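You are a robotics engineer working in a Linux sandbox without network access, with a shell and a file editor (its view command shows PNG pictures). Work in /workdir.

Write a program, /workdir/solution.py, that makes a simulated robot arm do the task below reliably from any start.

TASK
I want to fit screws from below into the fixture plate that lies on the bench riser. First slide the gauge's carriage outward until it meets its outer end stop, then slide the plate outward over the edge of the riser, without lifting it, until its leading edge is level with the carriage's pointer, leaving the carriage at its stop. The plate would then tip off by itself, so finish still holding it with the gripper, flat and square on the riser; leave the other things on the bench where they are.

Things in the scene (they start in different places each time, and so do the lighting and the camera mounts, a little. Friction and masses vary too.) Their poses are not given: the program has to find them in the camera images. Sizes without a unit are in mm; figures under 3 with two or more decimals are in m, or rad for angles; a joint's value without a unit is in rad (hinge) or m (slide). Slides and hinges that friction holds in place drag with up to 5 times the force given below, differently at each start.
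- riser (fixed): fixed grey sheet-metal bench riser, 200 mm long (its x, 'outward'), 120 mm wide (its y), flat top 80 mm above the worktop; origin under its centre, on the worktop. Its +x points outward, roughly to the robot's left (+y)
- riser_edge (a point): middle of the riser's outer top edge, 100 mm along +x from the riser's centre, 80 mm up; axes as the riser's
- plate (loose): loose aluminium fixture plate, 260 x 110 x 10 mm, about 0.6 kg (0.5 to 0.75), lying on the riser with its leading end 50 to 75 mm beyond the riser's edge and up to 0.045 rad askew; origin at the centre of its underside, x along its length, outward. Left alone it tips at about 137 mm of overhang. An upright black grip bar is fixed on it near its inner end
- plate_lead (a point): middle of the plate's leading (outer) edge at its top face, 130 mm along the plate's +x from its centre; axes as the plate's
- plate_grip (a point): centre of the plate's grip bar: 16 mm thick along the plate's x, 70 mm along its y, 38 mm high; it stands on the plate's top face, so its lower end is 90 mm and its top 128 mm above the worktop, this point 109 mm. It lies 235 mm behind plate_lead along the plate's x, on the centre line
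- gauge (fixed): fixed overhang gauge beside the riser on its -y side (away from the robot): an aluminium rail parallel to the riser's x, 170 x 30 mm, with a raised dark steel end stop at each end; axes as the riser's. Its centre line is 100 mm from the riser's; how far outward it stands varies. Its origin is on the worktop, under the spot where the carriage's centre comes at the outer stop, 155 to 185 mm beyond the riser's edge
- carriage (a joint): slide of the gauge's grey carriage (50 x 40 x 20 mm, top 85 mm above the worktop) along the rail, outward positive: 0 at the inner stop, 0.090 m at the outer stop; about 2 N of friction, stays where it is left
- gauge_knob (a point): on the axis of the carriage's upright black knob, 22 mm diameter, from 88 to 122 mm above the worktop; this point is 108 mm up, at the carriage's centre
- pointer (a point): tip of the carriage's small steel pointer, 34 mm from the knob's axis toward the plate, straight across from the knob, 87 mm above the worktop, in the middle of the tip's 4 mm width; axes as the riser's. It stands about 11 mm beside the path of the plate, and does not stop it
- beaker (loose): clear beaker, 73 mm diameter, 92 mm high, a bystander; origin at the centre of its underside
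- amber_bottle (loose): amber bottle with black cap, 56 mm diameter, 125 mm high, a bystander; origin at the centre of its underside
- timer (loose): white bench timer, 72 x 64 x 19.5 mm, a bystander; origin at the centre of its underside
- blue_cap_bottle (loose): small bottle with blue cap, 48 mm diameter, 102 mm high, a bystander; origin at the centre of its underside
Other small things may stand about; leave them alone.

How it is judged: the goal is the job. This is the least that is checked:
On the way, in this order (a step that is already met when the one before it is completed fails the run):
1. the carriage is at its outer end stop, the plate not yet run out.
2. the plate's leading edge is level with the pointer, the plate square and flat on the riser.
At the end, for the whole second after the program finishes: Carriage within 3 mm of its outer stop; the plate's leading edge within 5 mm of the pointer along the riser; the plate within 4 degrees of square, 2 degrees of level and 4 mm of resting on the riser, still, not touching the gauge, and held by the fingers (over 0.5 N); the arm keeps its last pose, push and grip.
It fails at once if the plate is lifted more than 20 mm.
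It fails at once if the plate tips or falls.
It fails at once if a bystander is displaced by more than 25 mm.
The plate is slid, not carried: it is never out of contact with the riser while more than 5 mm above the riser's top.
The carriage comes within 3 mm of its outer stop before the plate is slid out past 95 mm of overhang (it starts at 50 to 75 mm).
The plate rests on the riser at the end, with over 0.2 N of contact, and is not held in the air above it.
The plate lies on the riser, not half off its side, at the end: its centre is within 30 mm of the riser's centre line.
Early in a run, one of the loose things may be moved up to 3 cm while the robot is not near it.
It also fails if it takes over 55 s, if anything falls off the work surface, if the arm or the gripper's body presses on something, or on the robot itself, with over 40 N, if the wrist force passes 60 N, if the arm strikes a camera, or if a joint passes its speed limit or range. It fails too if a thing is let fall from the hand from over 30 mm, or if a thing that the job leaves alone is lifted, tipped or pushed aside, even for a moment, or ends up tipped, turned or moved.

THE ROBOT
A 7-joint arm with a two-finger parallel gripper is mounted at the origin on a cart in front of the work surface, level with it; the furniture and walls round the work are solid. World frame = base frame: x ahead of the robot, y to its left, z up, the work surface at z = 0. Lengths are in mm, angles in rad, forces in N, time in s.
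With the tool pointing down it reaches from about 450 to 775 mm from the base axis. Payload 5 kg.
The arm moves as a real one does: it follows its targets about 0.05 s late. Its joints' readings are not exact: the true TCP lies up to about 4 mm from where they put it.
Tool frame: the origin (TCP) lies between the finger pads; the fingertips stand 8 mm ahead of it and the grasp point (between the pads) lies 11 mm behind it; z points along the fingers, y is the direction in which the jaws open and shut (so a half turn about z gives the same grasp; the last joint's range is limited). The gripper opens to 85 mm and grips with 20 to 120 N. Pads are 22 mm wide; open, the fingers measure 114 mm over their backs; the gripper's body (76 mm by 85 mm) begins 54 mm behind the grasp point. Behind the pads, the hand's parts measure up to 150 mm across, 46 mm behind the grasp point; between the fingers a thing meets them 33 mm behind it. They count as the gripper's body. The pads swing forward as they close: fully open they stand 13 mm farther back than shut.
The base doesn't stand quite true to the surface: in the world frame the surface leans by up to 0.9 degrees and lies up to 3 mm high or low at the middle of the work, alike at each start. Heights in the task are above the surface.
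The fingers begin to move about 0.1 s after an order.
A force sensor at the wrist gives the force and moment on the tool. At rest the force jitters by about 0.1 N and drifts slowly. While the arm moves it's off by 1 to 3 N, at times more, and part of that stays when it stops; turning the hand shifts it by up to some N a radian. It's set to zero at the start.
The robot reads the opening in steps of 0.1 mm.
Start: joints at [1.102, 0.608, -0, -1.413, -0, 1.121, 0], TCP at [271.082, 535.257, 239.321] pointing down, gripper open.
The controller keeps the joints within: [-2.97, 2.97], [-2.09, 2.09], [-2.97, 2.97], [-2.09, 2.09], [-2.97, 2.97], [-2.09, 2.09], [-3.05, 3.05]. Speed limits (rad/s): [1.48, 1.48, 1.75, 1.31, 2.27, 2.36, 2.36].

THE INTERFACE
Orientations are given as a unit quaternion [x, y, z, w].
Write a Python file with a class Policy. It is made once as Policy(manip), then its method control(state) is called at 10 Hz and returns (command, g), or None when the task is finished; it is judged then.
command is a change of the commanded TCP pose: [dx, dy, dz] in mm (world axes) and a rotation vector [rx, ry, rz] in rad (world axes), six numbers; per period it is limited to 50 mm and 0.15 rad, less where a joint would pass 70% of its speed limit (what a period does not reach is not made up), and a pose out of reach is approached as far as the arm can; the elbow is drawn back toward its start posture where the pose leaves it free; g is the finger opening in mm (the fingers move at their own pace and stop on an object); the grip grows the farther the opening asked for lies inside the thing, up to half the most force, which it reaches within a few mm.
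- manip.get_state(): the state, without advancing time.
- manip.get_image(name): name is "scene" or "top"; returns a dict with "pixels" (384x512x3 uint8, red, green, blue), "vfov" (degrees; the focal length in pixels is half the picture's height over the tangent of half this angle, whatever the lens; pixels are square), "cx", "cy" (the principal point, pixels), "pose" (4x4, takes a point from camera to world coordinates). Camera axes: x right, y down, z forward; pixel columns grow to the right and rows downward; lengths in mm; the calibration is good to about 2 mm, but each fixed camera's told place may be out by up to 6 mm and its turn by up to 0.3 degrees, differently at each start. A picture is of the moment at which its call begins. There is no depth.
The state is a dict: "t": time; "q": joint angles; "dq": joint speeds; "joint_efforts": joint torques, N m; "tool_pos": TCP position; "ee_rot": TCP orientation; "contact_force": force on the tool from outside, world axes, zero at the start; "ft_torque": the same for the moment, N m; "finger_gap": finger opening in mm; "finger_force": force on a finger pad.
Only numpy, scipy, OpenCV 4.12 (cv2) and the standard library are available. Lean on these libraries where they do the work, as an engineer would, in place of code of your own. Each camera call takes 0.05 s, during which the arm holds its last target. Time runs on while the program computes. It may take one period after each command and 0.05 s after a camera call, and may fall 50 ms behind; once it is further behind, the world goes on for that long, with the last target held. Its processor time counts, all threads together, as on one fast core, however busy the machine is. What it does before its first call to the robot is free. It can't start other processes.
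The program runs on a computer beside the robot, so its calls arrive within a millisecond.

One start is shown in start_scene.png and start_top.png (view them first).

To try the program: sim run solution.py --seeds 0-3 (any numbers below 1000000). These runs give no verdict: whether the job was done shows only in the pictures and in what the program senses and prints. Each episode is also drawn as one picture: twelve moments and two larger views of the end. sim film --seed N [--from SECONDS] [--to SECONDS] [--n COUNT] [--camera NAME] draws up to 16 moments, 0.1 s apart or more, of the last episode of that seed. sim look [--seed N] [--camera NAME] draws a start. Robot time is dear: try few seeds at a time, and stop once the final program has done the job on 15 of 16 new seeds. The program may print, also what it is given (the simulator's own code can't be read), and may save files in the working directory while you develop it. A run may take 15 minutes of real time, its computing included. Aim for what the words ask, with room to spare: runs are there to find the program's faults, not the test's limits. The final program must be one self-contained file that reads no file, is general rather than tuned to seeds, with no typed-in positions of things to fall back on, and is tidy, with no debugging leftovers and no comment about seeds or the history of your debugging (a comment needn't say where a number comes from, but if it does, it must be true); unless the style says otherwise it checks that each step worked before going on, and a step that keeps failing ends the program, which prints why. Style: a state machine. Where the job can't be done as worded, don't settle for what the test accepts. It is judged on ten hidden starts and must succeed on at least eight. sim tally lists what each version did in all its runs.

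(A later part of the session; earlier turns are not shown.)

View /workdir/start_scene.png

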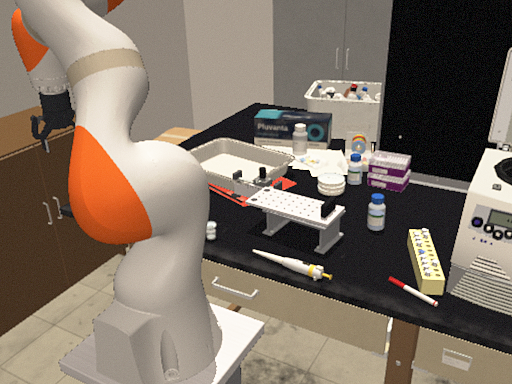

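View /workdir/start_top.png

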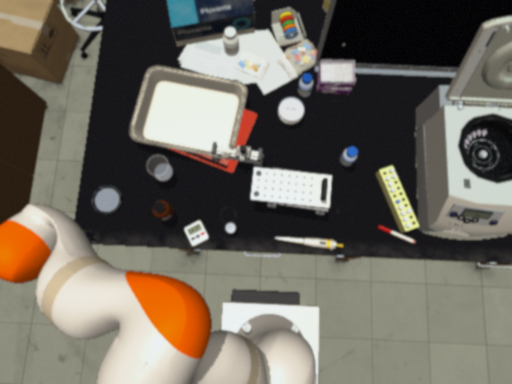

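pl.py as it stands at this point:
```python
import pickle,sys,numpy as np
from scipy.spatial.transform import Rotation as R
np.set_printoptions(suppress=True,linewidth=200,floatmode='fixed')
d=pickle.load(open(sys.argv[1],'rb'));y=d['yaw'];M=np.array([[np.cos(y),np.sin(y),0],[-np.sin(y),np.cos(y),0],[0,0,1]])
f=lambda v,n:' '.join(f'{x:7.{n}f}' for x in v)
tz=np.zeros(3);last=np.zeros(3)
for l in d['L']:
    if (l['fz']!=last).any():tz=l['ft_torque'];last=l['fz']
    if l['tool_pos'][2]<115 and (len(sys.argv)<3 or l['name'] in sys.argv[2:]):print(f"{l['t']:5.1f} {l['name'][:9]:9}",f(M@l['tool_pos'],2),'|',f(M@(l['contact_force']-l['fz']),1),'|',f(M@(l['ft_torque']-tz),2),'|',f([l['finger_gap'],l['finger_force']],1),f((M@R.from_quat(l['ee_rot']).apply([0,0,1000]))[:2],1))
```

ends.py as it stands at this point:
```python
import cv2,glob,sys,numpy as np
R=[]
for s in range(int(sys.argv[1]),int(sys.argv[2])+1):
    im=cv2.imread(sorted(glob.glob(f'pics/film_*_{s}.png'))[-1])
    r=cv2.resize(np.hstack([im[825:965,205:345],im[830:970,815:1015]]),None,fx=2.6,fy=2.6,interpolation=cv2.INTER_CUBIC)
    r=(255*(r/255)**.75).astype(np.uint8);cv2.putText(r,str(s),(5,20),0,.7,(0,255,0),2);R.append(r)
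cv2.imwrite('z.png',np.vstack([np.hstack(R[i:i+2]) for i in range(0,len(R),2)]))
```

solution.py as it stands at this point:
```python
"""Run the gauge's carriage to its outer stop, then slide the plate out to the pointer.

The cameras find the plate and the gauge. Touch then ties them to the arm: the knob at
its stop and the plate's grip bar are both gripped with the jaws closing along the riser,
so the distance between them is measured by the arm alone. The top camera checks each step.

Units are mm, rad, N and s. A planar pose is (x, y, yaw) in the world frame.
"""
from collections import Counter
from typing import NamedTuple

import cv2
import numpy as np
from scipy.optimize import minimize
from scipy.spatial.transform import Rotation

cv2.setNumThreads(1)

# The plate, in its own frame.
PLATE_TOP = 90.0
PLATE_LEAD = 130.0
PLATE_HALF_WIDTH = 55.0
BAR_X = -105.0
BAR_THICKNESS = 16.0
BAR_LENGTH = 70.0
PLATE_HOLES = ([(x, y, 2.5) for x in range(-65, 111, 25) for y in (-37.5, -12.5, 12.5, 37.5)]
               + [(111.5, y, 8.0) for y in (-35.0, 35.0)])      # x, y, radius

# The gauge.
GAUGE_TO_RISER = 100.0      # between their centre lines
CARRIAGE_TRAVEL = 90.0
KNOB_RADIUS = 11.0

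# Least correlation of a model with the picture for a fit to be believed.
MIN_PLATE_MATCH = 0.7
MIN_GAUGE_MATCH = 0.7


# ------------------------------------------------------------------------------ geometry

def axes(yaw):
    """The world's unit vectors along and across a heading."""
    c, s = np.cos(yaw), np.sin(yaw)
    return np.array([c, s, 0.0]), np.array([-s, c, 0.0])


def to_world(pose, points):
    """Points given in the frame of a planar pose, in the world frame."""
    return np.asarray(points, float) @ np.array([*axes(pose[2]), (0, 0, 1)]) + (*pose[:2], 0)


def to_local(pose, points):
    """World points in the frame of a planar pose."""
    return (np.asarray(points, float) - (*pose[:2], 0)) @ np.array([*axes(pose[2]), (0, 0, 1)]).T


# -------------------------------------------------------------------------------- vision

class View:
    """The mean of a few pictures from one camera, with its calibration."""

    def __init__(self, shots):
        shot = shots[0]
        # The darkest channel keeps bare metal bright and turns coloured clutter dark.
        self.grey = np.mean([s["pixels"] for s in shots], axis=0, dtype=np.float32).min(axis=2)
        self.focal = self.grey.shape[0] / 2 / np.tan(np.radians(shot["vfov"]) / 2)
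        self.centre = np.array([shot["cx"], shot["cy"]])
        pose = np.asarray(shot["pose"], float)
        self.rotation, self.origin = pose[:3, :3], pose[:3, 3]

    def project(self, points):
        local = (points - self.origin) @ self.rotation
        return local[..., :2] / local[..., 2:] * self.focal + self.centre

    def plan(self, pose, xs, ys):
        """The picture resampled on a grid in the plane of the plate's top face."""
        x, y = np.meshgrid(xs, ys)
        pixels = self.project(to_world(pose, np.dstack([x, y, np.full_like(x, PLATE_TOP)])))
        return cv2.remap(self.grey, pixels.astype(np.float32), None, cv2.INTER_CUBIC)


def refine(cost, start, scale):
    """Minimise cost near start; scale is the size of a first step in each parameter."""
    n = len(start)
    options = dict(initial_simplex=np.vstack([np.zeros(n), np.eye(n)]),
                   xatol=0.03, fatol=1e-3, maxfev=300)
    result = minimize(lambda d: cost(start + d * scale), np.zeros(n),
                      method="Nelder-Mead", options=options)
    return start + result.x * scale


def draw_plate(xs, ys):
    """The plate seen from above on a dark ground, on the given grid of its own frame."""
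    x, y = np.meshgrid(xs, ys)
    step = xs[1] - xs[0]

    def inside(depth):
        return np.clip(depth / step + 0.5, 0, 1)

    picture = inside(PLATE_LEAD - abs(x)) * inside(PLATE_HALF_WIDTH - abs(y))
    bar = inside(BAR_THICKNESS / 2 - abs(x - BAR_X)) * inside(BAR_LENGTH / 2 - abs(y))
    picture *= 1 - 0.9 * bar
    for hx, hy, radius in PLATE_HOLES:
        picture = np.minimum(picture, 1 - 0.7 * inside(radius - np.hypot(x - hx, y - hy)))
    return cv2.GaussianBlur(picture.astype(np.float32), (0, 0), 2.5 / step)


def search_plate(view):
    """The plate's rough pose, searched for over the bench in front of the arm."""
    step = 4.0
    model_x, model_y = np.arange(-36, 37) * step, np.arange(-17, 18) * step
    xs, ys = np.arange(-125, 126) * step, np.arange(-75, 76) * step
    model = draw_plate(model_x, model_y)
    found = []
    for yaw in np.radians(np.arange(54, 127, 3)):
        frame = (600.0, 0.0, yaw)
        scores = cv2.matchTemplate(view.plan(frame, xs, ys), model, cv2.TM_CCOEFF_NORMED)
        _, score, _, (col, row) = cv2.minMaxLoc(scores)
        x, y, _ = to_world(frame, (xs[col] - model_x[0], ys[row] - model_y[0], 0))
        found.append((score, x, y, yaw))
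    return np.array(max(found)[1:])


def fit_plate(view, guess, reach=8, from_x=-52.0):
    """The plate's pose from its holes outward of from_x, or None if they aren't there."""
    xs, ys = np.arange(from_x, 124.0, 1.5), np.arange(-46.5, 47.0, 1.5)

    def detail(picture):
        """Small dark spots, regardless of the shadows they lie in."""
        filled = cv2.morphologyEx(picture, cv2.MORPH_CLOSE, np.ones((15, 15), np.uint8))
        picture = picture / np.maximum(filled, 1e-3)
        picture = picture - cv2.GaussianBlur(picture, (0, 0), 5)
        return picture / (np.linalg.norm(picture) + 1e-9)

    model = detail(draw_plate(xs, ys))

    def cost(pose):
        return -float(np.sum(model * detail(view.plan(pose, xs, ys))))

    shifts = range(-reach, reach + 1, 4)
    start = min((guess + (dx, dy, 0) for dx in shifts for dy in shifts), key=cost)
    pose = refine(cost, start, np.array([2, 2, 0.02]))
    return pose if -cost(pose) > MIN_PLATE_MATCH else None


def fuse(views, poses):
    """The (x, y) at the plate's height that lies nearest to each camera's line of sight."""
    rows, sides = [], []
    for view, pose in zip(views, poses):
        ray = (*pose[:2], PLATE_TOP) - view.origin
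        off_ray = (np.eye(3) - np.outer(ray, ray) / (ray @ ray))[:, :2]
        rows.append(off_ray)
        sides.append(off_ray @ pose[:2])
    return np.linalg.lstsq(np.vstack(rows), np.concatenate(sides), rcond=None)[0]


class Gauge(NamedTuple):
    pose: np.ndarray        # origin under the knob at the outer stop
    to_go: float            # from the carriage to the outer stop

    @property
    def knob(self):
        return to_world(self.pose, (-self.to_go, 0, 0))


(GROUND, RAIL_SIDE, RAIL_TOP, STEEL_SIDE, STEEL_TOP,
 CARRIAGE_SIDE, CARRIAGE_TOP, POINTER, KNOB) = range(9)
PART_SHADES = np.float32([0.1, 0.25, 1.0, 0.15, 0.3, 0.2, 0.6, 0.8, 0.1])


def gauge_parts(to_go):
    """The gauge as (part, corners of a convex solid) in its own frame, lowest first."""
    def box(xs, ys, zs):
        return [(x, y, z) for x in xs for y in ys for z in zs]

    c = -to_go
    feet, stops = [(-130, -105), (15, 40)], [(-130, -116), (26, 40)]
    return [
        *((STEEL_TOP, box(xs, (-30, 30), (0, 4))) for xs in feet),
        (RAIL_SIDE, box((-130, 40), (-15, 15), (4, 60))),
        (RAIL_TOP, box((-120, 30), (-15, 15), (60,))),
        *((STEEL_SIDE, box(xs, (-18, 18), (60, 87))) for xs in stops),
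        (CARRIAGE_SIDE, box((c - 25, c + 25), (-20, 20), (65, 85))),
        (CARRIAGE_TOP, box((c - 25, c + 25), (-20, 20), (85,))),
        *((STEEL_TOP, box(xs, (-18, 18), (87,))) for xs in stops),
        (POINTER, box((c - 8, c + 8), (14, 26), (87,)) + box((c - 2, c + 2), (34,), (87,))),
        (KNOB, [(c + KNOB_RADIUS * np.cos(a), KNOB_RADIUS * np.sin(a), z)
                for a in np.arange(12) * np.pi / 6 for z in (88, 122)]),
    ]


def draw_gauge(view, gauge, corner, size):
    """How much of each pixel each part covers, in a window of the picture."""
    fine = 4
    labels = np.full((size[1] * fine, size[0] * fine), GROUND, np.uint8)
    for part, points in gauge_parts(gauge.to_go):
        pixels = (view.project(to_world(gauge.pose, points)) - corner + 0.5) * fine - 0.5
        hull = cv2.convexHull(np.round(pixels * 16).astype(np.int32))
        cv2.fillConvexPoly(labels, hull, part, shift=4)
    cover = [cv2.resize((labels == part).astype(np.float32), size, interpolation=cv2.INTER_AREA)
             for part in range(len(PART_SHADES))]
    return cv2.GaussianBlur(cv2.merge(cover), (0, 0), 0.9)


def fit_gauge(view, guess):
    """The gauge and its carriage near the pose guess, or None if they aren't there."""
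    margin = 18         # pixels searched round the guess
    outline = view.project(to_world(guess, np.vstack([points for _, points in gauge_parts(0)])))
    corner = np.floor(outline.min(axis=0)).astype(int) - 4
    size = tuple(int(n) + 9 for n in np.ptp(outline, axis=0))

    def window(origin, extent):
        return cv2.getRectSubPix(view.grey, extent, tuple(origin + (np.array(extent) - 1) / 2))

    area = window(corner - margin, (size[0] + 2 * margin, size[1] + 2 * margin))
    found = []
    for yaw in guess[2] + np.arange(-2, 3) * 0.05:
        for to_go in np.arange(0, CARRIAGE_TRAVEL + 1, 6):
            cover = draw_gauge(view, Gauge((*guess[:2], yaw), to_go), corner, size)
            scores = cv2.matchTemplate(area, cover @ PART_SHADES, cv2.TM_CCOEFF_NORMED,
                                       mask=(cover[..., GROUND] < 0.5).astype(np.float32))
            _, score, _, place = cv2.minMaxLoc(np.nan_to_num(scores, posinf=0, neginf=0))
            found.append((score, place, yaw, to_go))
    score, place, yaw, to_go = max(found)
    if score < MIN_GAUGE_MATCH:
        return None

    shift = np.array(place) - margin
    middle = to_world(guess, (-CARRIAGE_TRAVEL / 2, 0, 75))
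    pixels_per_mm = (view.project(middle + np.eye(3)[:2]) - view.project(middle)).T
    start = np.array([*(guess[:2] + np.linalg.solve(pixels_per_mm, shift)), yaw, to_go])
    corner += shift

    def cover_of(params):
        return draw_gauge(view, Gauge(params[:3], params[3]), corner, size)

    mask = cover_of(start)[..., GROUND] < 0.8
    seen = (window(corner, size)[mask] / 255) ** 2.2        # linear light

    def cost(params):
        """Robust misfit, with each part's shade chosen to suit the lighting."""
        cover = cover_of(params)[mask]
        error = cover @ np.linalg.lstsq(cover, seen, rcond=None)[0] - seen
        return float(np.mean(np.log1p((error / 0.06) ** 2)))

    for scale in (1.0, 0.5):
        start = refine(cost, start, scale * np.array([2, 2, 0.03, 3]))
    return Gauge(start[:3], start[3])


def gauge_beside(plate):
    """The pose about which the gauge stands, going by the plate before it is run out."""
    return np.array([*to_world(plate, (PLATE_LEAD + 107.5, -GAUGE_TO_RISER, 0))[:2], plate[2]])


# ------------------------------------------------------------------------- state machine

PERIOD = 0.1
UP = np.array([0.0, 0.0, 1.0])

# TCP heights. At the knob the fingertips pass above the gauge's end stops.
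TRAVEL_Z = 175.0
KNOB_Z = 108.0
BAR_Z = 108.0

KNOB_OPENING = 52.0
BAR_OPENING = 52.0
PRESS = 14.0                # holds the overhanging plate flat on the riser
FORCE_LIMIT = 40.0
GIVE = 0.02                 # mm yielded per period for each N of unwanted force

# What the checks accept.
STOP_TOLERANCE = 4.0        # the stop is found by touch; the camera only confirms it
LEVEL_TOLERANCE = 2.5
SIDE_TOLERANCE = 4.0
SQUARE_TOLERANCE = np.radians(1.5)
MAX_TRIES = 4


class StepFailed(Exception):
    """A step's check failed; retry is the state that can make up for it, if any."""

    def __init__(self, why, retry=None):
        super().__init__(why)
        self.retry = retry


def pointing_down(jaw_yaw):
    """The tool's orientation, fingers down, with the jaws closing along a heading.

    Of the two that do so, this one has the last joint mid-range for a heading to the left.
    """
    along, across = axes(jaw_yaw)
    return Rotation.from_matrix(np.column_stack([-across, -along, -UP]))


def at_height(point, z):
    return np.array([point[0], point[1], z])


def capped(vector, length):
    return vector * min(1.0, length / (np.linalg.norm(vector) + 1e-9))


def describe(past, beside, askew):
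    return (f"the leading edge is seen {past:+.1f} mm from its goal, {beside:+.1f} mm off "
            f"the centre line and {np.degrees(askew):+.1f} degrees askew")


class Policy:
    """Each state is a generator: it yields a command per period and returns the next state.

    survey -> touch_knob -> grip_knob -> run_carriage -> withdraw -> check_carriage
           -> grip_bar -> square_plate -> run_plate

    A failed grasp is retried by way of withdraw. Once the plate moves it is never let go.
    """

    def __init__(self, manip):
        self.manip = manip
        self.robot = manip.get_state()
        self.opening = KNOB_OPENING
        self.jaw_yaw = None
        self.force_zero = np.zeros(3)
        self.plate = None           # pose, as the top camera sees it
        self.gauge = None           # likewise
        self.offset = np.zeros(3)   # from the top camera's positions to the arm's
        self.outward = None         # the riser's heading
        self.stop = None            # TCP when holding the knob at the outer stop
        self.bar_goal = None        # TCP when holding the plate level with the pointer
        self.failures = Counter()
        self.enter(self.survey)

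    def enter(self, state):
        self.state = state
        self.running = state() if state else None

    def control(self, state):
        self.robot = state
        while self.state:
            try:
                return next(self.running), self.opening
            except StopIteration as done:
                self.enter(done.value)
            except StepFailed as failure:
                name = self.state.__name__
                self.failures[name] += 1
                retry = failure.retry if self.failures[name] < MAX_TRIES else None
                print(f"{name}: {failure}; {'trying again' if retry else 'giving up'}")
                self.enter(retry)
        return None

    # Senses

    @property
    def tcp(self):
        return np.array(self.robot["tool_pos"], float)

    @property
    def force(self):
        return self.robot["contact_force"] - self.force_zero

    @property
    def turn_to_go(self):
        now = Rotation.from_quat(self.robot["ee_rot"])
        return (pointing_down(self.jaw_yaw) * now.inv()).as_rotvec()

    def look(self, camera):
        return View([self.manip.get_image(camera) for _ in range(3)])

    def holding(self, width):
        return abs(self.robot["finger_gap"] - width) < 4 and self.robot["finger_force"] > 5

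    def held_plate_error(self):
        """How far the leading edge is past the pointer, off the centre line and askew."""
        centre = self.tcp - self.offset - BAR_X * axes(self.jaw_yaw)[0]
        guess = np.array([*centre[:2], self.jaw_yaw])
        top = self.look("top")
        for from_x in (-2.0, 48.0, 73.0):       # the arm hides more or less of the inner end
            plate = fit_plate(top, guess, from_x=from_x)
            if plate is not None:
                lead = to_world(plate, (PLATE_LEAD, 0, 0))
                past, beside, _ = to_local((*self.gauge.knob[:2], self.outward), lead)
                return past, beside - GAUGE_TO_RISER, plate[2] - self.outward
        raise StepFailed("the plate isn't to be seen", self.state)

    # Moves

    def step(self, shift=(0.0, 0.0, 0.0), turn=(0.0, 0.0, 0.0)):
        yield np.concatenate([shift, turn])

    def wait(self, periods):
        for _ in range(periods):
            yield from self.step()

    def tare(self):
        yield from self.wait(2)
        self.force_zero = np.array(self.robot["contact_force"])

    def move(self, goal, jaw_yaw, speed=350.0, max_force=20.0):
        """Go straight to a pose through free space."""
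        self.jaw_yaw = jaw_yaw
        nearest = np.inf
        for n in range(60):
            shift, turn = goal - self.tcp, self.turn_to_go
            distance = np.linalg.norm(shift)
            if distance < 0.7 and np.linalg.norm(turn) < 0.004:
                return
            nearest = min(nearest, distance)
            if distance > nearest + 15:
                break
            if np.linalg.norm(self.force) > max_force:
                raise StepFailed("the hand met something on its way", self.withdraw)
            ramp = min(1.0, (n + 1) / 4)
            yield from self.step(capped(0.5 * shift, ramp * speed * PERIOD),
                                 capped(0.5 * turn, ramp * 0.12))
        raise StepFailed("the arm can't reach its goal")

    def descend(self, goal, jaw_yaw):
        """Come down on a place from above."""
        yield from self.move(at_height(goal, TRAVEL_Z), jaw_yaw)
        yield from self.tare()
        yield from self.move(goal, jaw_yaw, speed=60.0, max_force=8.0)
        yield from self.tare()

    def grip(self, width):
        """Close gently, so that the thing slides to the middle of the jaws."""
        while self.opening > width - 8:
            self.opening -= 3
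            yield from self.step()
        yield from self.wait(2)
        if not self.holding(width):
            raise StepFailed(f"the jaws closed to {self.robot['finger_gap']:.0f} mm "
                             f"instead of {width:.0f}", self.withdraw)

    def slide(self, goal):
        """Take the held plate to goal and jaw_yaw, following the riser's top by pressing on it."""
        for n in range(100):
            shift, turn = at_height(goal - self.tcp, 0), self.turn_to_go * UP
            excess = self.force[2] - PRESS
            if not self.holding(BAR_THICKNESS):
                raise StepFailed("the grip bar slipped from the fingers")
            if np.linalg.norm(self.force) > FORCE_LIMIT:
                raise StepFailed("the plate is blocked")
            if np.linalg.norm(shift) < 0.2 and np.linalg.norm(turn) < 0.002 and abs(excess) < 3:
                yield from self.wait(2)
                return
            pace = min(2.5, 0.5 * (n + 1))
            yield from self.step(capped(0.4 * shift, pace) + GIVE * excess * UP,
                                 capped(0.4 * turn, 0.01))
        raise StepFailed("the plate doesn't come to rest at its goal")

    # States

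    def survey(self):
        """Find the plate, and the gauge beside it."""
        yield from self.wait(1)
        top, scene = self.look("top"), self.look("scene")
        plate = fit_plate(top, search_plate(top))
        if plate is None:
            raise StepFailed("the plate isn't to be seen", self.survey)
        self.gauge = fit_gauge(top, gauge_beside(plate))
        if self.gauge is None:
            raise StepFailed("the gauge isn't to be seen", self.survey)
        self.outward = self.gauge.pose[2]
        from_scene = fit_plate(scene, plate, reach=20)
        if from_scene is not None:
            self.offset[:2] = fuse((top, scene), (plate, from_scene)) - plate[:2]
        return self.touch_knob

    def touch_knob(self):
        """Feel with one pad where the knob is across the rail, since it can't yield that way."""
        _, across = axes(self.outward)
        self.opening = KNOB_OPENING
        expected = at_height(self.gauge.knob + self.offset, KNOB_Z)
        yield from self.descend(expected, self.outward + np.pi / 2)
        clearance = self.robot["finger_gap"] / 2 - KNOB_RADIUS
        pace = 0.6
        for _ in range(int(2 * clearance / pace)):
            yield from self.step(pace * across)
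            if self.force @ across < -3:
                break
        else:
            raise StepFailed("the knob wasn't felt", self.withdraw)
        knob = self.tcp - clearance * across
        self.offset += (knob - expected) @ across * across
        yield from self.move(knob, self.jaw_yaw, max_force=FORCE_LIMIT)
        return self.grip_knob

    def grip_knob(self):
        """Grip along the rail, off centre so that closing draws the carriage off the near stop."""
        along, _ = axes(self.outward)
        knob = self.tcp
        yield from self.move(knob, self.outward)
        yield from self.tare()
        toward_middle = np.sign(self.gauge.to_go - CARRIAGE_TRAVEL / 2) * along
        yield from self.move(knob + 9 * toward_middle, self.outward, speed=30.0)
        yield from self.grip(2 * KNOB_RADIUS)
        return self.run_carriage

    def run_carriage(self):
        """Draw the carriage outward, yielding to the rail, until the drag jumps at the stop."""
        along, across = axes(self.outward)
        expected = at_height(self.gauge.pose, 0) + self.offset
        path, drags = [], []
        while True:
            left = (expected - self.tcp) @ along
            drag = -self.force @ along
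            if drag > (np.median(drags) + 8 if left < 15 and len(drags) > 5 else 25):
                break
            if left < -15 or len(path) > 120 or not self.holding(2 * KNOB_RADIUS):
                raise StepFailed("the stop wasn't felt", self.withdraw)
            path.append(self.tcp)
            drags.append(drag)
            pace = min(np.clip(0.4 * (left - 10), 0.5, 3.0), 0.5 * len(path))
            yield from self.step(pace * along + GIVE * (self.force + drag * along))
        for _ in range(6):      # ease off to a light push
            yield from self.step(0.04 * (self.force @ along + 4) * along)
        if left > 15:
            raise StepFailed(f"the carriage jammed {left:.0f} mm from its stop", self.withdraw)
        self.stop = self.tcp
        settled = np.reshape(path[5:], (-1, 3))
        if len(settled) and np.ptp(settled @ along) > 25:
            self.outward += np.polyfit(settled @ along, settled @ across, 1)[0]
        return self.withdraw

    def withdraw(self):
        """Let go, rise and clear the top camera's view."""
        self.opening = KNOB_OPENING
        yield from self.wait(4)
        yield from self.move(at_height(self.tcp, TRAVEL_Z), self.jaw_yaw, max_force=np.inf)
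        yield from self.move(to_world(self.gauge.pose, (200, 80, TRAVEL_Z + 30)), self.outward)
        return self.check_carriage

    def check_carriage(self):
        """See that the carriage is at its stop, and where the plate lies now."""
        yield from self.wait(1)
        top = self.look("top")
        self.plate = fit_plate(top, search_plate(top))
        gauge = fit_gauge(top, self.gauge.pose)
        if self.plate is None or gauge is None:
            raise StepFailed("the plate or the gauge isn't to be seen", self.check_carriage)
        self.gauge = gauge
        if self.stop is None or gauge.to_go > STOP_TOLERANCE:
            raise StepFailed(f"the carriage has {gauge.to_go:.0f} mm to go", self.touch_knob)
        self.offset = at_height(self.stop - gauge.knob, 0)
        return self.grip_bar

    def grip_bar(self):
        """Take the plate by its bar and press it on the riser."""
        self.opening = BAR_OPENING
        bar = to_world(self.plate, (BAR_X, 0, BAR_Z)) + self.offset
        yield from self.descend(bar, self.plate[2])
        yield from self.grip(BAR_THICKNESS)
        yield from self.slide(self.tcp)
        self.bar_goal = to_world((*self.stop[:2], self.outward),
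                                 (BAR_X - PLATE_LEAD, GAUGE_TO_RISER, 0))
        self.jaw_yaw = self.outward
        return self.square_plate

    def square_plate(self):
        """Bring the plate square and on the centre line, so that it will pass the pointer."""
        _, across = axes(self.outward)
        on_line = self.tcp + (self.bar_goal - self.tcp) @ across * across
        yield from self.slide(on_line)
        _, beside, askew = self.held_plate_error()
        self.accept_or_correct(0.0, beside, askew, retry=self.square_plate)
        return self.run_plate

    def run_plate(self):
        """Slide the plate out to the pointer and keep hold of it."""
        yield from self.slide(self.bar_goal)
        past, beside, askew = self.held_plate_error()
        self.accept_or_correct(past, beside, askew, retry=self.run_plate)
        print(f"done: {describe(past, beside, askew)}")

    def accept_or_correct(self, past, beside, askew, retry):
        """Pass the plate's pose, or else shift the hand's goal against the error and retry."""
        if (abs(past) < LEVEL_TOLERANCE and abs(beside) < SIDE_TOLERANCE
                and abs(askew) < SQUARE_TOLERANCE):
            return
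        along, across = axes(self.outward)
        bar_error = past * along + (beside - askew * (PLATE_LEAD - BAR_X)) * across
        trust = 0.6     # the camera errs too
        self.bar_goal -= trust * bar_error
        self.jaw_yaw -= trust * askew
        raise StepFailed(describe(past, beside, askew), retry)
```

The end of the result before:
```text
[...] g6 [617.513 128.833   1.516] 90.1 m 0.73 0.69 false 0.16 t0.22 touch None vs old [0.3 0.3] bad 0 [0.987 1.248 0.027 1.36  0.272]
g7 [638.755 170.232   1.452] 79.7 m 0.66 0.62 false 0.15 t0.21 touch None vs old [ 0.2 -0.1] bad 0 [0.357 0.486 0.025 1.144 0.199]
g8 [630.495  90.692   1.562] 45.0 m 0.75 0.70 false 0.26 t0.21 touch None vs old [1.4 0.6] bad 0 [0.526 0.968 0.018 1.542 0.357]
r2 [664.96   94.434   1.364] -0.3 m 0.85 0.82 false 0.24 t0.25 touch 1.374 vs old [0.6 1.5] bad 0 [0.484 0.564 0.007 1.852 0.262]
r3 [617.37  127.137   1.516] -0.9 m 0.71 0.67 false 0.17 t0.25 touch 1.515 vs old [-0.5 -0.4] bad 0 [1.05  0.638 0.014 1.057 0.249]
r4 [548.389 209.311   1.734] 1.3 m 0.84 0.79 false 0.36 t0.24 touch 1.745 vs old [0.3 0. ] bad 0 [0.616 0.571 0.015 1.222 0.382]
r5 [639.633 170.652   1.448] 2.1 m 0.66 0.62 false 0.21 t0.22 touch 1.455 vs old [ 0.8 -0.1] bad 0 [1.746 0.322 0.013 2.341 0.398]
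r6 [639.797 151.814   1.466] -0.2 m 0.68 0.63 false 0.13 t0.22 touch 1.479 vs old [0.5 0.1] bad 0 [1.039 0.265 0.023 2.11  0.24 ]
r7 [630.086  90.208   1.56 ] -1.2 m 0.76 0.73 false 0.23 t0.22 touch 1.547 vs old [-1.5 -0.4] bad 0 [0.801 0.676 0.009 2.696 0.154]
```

```bash
cd /workdir; python3 - <<'E'
s=open('motion_part.py').read()
def rep(a,b):
    global s
    assert a in s,a
    s=s.replace(a,b)
rep("fit_gauge(top, gauge_beside(plate))","fit_gauge(top, gauge_beside(plate), margin=18, turns=np.arange(-2, 3) * 0.05)")
rep("fit_gauge(top, self.gauge.pose)","fit_gauge(top, self.gauge.pose, margin=2, turns=[0.0])")
rep("STOP_TOLERANCE = 4.0","STOP_TOLERANCE = 5.0")
rep("""        self.offset = at_height(self.stop - gauge.knob, 0)
""","""        offset = at_height(self.stop - gauge.knob, 0)
        if np.linalg.norm(offset - self.offset) > CAMERA_ERROR:
            raise StepFailed("the knob isn't seen where it was felt", self.check_carriage)
        self.offset = offset
""")
rep("MAX_TRIES = 4","CAMERA_ERROR = 15.0         # the most that sight and touch may differ\nMAX_TRIES = 4")
rep("left < 15 and","left < CAMERA_ERROR and");rep("left < -15 or","left < -CAMERA_ERROR or");rep("left > 15:","left > CAMERA_ERROR:")
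rep('''"""Grip along the rail, off centre so that closing draws the carriage off the near stop."""''','''"""Grip along the rail, at a place where closing can't jam the carriage against a stop."""''')
rep("""        toward_middle = np.sign(self.gauge.to_go - CARRIAGE_TRAVEL / 2) * along
        yield from self.move(knob + 9 * toward_middle,""","""        aside = self.gauge.to_go - np.clip(self.gauge.to_go, 12, CARRIAGE_TRAVEL - 12)
        yield from self.move(knob + aside * along,""")
rep("path[5:]","path[3:]");rep("@ along) > 25","@ along) > 20")
open('motion_part.py','w').write(s)
E
cat vision_part.py motion_part.py > solution.py; cat solution.py log_part.py > dev.py; sim run dev.py --seeds 106; sim run dev.py --seeds 5; python3 pl.py data/r9_* run_carriage | cut -c1-95 | awk 'NR%3==1'; python3 pl.py data/r8_* run_plate end| awk 'NR%4==1'
```

```text
seed 106: ran (32.72 s, 0.47 s of it while the program computed)
  peaks (forces smoothed over 0.04 s; joint_speed as a share of its limit): {'wrist_N': 18.1, 'joint_speed': 0.7}
  printed:
    [0.0] -> survey [271.1 535.3 239.3] F [0. 0. 0.]
    [0.1] -> touch_knob [271.1 535.3 239.3] F [ 0.  -0.2  0.2] [630.534  90.694   1.562] 44.5 off [1.6 3.1 0. ] yaw 1.562 None
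    [8.0] -> grip_knob [631.7  49.2 107.6] F [-0.1  0.5 -0.3]
    [11.5] -> run_carriage [631.7  48.5 107.9] F [-3.  -8.5  9.5]
    [16.0] -> withdraw [632.5  93.9 108.4] F [ 0.8 -5.3 -1. ]
    [18.1] -> check_carriage [552.2 291.8 205.1] F [ 0.  -0.2  0.1]
    [18.2] -> grip_bar [552.4 291.4 205. ] F [-0.2  0.2  0. ] [630.517  92.136   1.546] 1.2 off [2.  2.9 0. ] yaw 1.551 [ 529.012 -161.517    1.515]
    [24.6] -> square_plate [ 525.3 -263.6  107.7] F [-2.4  0.2 13. ]
    [25.4] -> run_plate [ 525.5 -263.6  107.7] F [ 2.8 -0.7 13.4]
    done: the leading edge is seen +0.7 mm from its goal, +0.5 mm off the centre line and +0.2 degrees askew
    [31.2] -> None [ 527.9 -139.2  108.8] F [ 0.1 -4.9 14.5]
    /workdir/data/r8_23432.pkl
seed 106 drawn, picture: /workdir/pics/film_32_106.png
1 run
seed 5: ran (31.62 s, 0.47 s of it while the program computed)
  peaks (forces smoothed over 0.04 s; joint_speed as a share of its limit): {'wrist_N': 17.79, 'joint_speed': 0.65}
  printed:
    [0.0] -> survey [271.1 535.3 239.3] F [0. 0. 0.]
    [0.1] -> touch_knob [271.1 535.3 239.3] F [ 0.1  0.1 -0.1] [641.741 152.916   1.438] 72.1 off [0.2 0.9 0. ] yaw 1.438 None
    [7.7] -> grip_knob [633.6  82.2 107.6] F [-0.3 -0.1 -0.2]
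    [11.2] -> run_carriage [633.5  81.6 107.9] F [-4.7 -7.  11.4]
    [15.9] -> withdraw [639.7 150.5 108.7] F [-0.5 -5.2 -2.3]
    [17.7] -> check_carriage [588.8 361.3 204.8] F [ 0.2  0.5 -0.4]
    [17.8] -> grip_bar [588.2 364.1 205.2] F [ 0.1  0.1 -0.2] [639.898 153.178   1.464] 1.1 off [-0.  -1.6  0. ] yaw 1.48 [515.428 -72.444   1.455]
    [24.1] -> square_plate [ 503.4 -178.4  107.7] F [-2.5 -0.  12. ]
    [25.0] -> run_plate [ 509.3 -179.   107.7] F [-4.3 -0.4 13.9]
    done: the leading edge is seen -0.2 mm from its goal, +0.3 mm off the centre line and +0.3 degrees askew
    [30.1] -> None [518.8 -74.5 108.5] F [-0.6 -5.3 14.5]
    /workdir/data/r9_24433.pkl
seed 5 drawn, picture: /workdir/pics/film_33_5.png
1 run
 11.2 run_carri  138.70 -623.53  107.90 |    -7.4     4.0    11.4 |    0.85    1.51   -0.03 |  
 11.5 run_carri  140.91 -623.45  108.05 |    -7.6     1.4     2.3 |    0.29    1.54   -0.03 |  
 11.8 run_carri  147.71 -623.49  108.12 |    -8.2     3.6     2.3 |    0.69    1.53   -0.01 |  
 12.1 run_carri  156.74 -623.54  108.21 |    -7.8     4.1     2.4 |    0.97    1.55   -0.02 |  
 12.4 run_carri  165.74 -623.56  108.29 |    -7.8     5.3     2.0 |    1.14    1.53   -0.02 |  
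 12.7 run_carri  174.74 -623.58  108.38 |    -7.6     6.1     1.8 |    1.25    1.53   -0.03 |  
 13.0 run_carri  183.75 -623.58  108.45 |    -8.1     6.4     1.4 |    1.30    1.53   -0.03 |  
 13.3 run_carri  192.76 -623.58  108.53 |    -7.6     6.4     1.4 |    1.32    1.52   -0.03 |  
 13.6 run_carri  200.13 -623.56  108.61 |    -7.5     5.5     0.4 |    1.11    1.54   -0.04 |  
 13.9 run_carri  201.92 -623.53  108.63 |    -7.6     3.2    -0.5 |    0.66    1.54   -0.04 |  
 14.2 run_carri  203.43 -623.51  108.64 |    -7.8     2.8    -0.3 |    0.52    1.54   -0.03 |  
 14.5 run_carri  204.93 -623.50  108.65 |    -7.5     2.2    -0.1 |    0.44    1.56   -0.03 |  
 14.8 run_carri  206.43 -623.49  108.66 |    -7.9     2.0    -0.1 |    0.39    1.57   -0.02 |  
 15.1 run_carri  207.93 -623.47  108.67 |    -9.8     1.9     0.1 |    0.34    2.03   -0.01 |  
 15.4 run_carri  208.08 -623.52  108.67 |   -14.9     1.5     0.7 |    0.30    3.01   -0.03 |  
 15.7 run_carri  207.86 -623.48  108.69 |    -6.5     0.2    -1.5 |    0.01    1.37   -0.03 |  
 25.4 run_plate -253.23 -530.60  107.69 |    -0.7    -2.8    13.4 |   -0.46   -0.36   -0.36 |    15.0    60.6    -0.6    -1.6
 26.0 run_plate -249.50 -530.45  107.70 |    -5.2    -0.0    14.9 |    0.06    0.47   -0.01 |    15.0    60.8    -1.0    -1.4
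 26.4 run_plate -239.70 -530.46  107.78 |    -5.1     0.1    15.0 |    0.08    0.50    0.01 |    15.0    60.8    -1.0    -1.4
 26.8 run_plate -229.69 -530.47  107.86 |    -5.2     0.0    15.2 |    0.07    0.51    0.01 |    15.0    60.8    -0.9    -1.4
 27.2 run_plate -219.68 -530.47  107.94 |    -4.7    -0.3    14.7 |    0.08    0.51    0.01 |    15.0    60.8    -0.9    -1.3
 27.6 run_plate -209.67 -530.49  108.01 |    -5.2    -0.2    14.9 |    0.08    0.52    0.01 |    15.0    60.8    -0.9    -1.4
 28.0 run_plate -199.66 -530.51  108.09 |    -5.4     0.1    15.2 |    0.08    0.53    0.01 |    15.0    60.8    -0.9    -1.4
 28.4 run_plate -189.66 -530.52  108.17 |    -5.4    -0.0    14.8 |    0.08    0.54    0.00 |    15.0    60.8    -0.8    -1.4
 28.8 run_plate -179.65 -530.52  108.25 |    -4.7    -0.1    15.2 |    0.07    0.53    0.01 |    15.0    60.8    -0.8    -1.4
 29.2 run_plate -169.64 -530.53  108.33 |    -5.1    -0.1    15.2 |    0.09    0.55    0.01 |    15.0    60.8    -0.8    -1.3
 29.6 run_plate -159.63 -530.54  108.40 |    -5.1    -0.0    15.1 |    0.08    0.56    0.02 |    15.0    60.8    -0.7    -1.3
 30.0 run_plate -149.62 -530.55  108.49 |    -5.2    -0.1    14.9 |    0.09    0.57    0.02 |    15.0    60.8    -0.7    -1.3
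 30.4 run_plate -139.61 -530.56  108.58 |    -5.0    -0.1    15.6 |    0.09    0.61    0.01 |    15.0    60.9    -0.7    -1.3
 30.8 run_plate -130.29 -530.57  108.72 |    -5.4    -0.3    15.1 |    0.07    0.74    0.01 |    15.0    60.8    -0.7    -1.4
 31.2 end       -128.78 -530.55  108.75 |    -4.9    -0.2    14.5 |    0.05    0.72    0.01 |    15.0    60.8    -0.7    -1.3
```

```bash
cd /workdir; awk 'length>100' solution.py; python3 -m pyflakes solution.py 2>&1 | head -3; for r in 200-203 204-207; do sim run solution.py --seeds $r | grep -v -e drawn -e printed: | tee o.txt; [ $(grep -c done: o.txt) = 4 ] || break; done; python3 ends.py 200 207
```

View /workdir/z.png

```text
seed 200: ran (33.22 s, 0.57 s of it while the program computed)
  peaks (forces smoothed over 0.04 s; joint_speed as a share of its limit): {'wrist_N': 17.41, 'joint_speed': 0.64}
    done: the leading edge is seen +0.4 mm from its goal, +1.4 mm off the centre line and +0.2 degrees askew
seed 201: ran (32.52 s, 0.47 s of it while the program computed)
  peaks (forces smoothed over 0.04 s; joint_speed as a share of its limit): {'wrist_N': 16.87, 'joint_speed': 0.7}
    done: the leading edge is seen -0.4 mm from its goal, +0.7 mm off the centre line and +0.1 degrees askew
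seed 202: ran (31.78 s, 0.43 s of it while the program computed)
  peaks (forces smoothed over 0.04 s; joint_speed as a share of its limit): {'wrist_N': 18.98, 'joint_speed': 0.7}
    done: the leading edge is seen -1.8 mm from its goal, +1.6 mm off the centre line and +0.3 degrees askew
seed 203: ran (31.21 s, 0.46 s of it while the program computed)
  peaks (forces smoothed over 0.04 s; joint_speed as a share of its limit): {'wrist_N': 18.46, 'joint_speed': 0.68}
    done: the leading edge is seen -0.7 mm from its goal, +1.2 mm off the centre line and +0.5 degrees askew
4 run
seed 204: ran (32.48 s, 0.43 s of it while the program computed)
  peaks (forces smoothed over 0.04 s; joint_speed as a share of its limit): {'wrist_N': 16.48, 'joint_speed': 0.67}
    done: the leading edge is seen +0.4 mm from its goal, +0.7 mm off the centre line and +0.2 degrees askew
seed 205: ran (31.74 s, 0.49 s of it while the program computed)
  peaks (forces smoothed over 0.04 s; joint_speed as a share of its limit): {'wrist_N': 16.11, 'joint_speed': 0.61}
    done: the leading edge is seen +0.6 mm from its goal, +1.5 mm off the centre line and +0.5 degrees askew
seed 206: ran (31.57 s, 0.42 s of it while the program computed)
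  peaks (forces smoothed over 0.04 s; joint_speed as a share of its limit): {'wrist_N': 16.31, 'joint_speed': 0.7}
    done: the leading edge is seen -0.6 mm from its goal, +2.0 mm off the centre line and +0.5 degrees askew
seed 207: ran (32.36 s, 0.41 s of it while the program computed)
  peaks (forces smoothed over 0.04 s; joint_speed as a share of its limit): {'wrist_N': 17.07, 'joint_speed': 0.7}
    done: the leading edge is seen -0.9 mm from its goal, +2.6 mm off the centre line and +0.7 degrees askew
4 run
```

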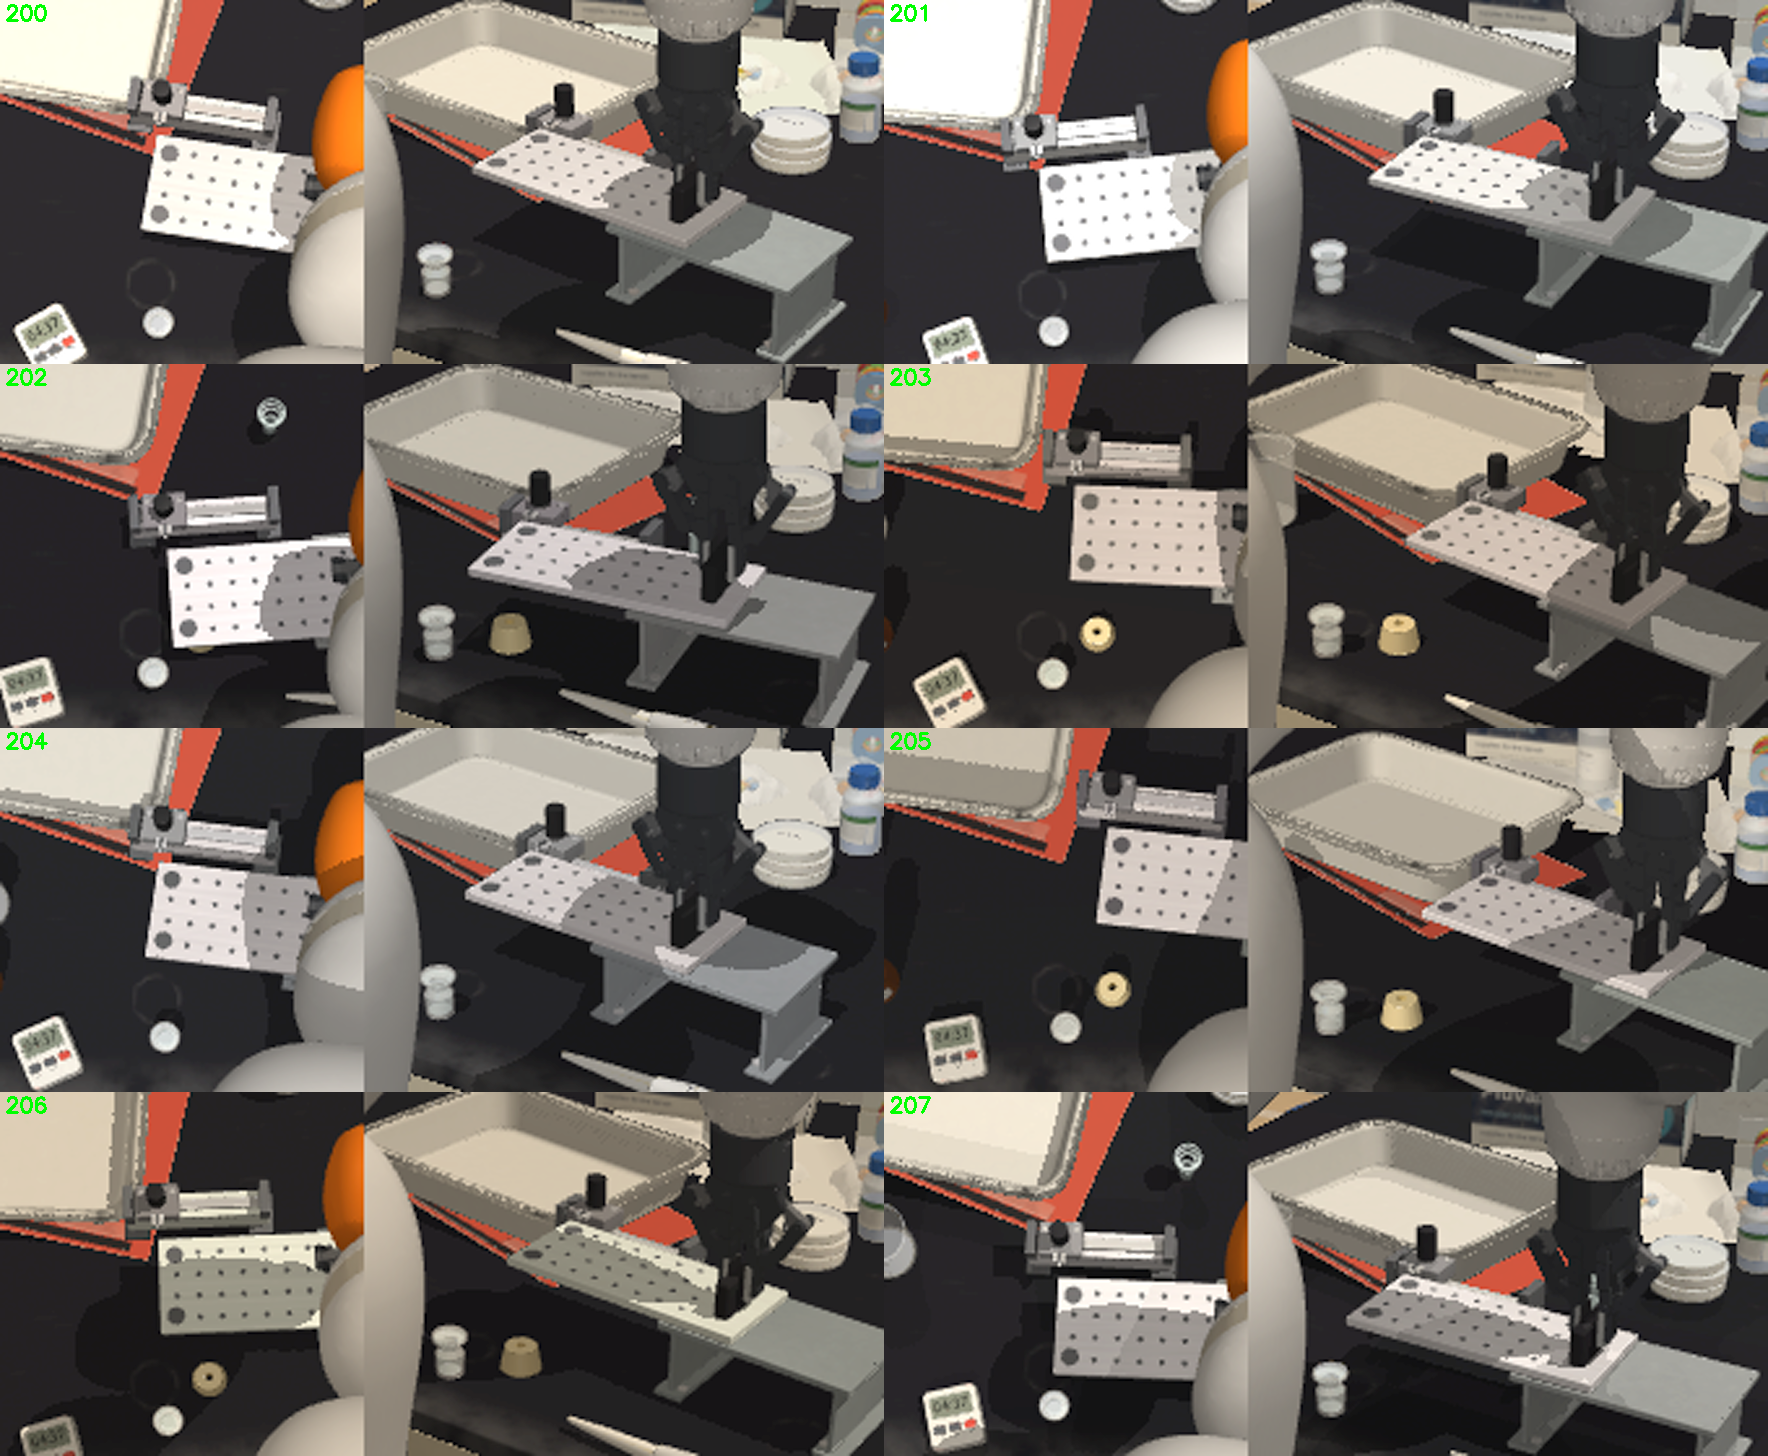

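```bash
cd /workdir; for r in 208-211 212-215; do sim run solution.py --seeds $r | grep -v -e drawn -e printed: | tee o.txt; [ $(grep -c done: o.txt) = 4 ] || break; done; python3 ends.py 208 215; sim tally
```

View /workdir/z.png

```text
seed 208: ran (34.29 s, 0.44 s of it while the program computed)
  peaks (forces smoothed over 0.04 s; joint_speed as a share of its limit): {'wrist_N': 16.69, 'joint_speed': 0.7}
    done: the leading edge is seen +1.1 mm from its goal, +0.9 mm off the centre line and +0.1 degrees askew
seed 209: ran (33.03 s, 0.48 s of it while the program computed)
  peaks (forces smoothed over 0.04 s; joint_speed as a share of its limit): {'wrist_N': 16.81, 'joint_speed': 0.63}
    done: the leading edge is seen +0.3 mm from its goal, +0.8 mm off the centre line and +0.3 degrees askew
seed 210: ran (30.84 s, 0.49 s of it while the program computed)
  peaks (forces smoothed over 0.04 s; joint_speed as a share of its limit): {'wrist_N': 16.82, 'joint_speed': 0.7}
    done: the leading edge is seen -1.1 mm from its goal, +1.2 mm off the centre line and +0.2 degrees askew
seed 211: ran (31.32 s, 0.47 s of it while the program computed)
  peaks (forces smoothed over 0.04 s; joint_speed as a share of its limit): {'wrist_N': 16.16, 'joint_speed': 0.7}
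    done: the leading edge is seen -0.6 mm from its goal, +1.0 mm off the centre line and +0.2 degrees askew
4 run
seed 212: ran (31.94 s, 0.49 s of it while the program computed)
  peaks (forces smoothed over 0.04 s; joint_speed as a share of its limit): {'wrist_N': 16.23, 'joint_speed': 0.7}
    done: the leading edge is seen -1.4 mm from its goal, +0.3 mm off the centre line and +0.1 degrees askew
seed 213: ran (32.62 s, 0.47 s of it while the program computed)
  peaks (forces smoothed over 0.04 s; joint_speed as a share of its limit): {'wrist_N': 15.96, 'joint_speed': 0.7}
    done: the leading edge is seen -0.9 mm from its goal, +1.6 mm off the centre line and +0.4 degrees askew
seed 214: ran (31.27 s, 0.53 s of it while the program computed)
  peaks (forces smoothed over 0.04 s; joint_speed as a share of its limit): {'wrist_N': 16.22, 'joint_speed': 0.7}
    done: the leading edge is seen -0.8 mm from its goal, +0.8 mm off the centre line and +0.2 degrees askew
seed 215: ran (32.53 s, 0.48 s of it while the program computed)
  peaks (forces smoothed over 0.04 s; joint_speed as a share of its limit): {'wrist_N': 21.3, 'joint_speed': 0.7}
    done: the leading edge is seen -0.5 mm from its goal, +0.4 mm off the centre line and +0.4 degrees askew
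4 run
version 1, grab.py: 9 runs, on seeds 0-7,106; peak wrist force 0 N, highest fall 0 mm, largest shift of a thing to be left alone 0 mm
version 2, dev.py: 1 runs, on seeds 0; peak wrist force 14 N, highest fall 0 mm, largest shift of a thing to be left alone 0 mm
version 3, dev.py: 1 runs, on seeds 0; peak wrist force 18 N, highest fall 0 mm, largest shift of a thing to be left alone 0 mm
version 4, dev.py: 1 runs, on seeds 0; peak wrist force 18 N, highest fall 0 mm, largest shift of a thing to be left alone 0 mm
version 5, dev.py: 4 runs, on seeds 1,5-7; peak wrist force 0 N, highest fall 0 mm, largest shift of a thing to be left alone 0 mm
version 6, dev.py: 3 runs, on seeds 1,6-7; peak wrist force 21 N, highest fall 0 mm, largest shift of a thing to be left alone 0 mm
version 7, fault.py: 1 runs, on seeds 5; peak wrist force 19 N, highest fall 0 mm, largest shift of a thing to be left alone 0 mm
version 8, solution.py: 10 runs, on seeds 100-109; peak wrist force 21 N, highest fall 0 mm, largest shift of a thing to be left alone 0 mm
version 9, fault.py: 1 runs, on seeds 106; peak wrist force 21 N, highest fall 0 mm, largest shift of a thing to be left alone 0 mm
version 10, dev.py: 2 runs, on seeds 5,106; peak wrist force 18 N, highest fall 0 mm, largest shift of a thing to be left alone 0 mm
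version 11, solution.py as it stands: 16 runs, on seeds 200-215; peak wrist force 21 N, highest fall 0 mm, largest shift of a thing to be left alone 0 mm
```

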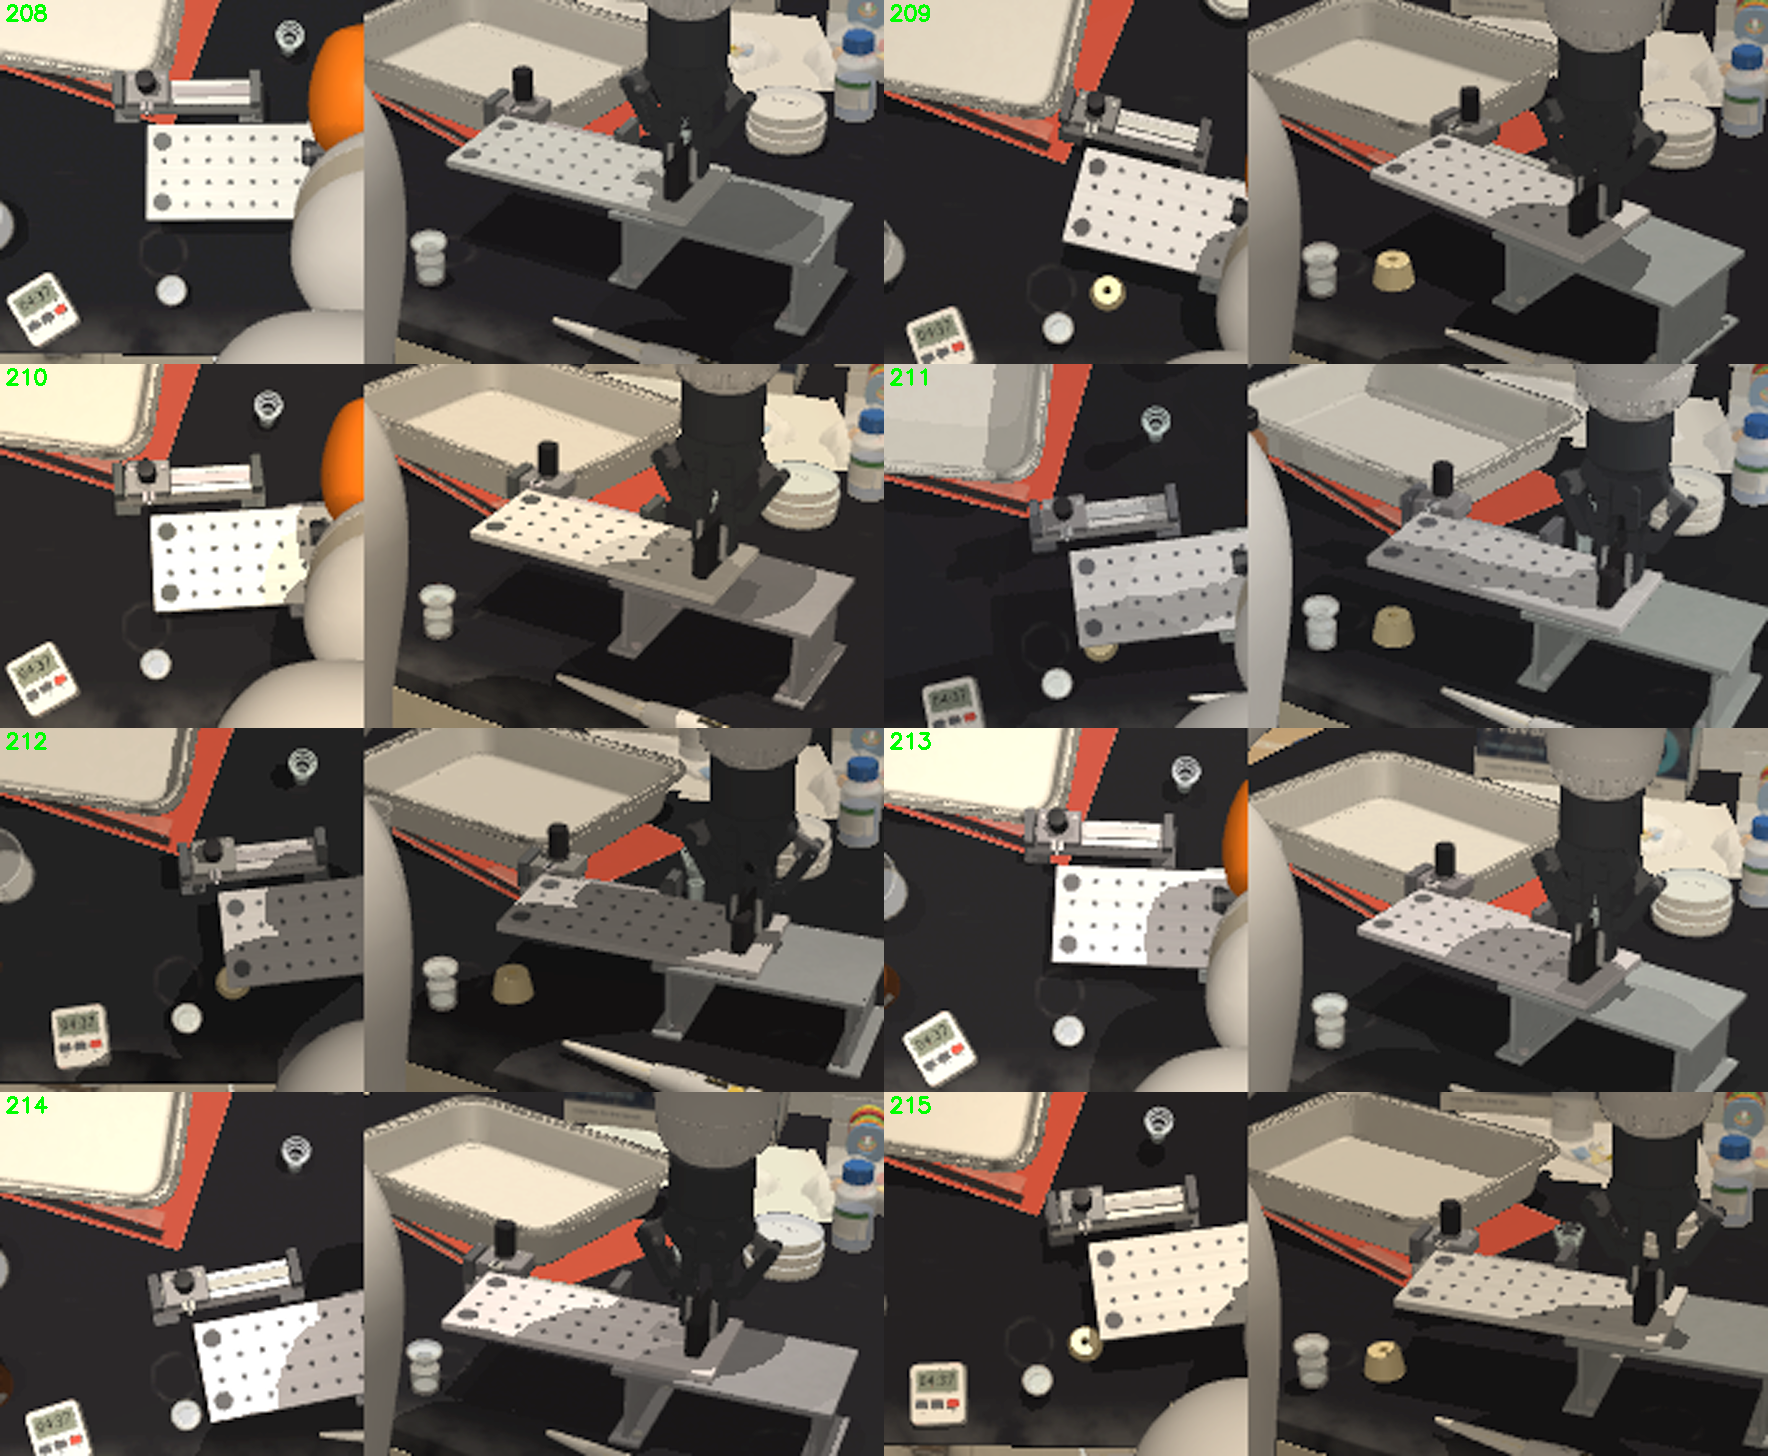

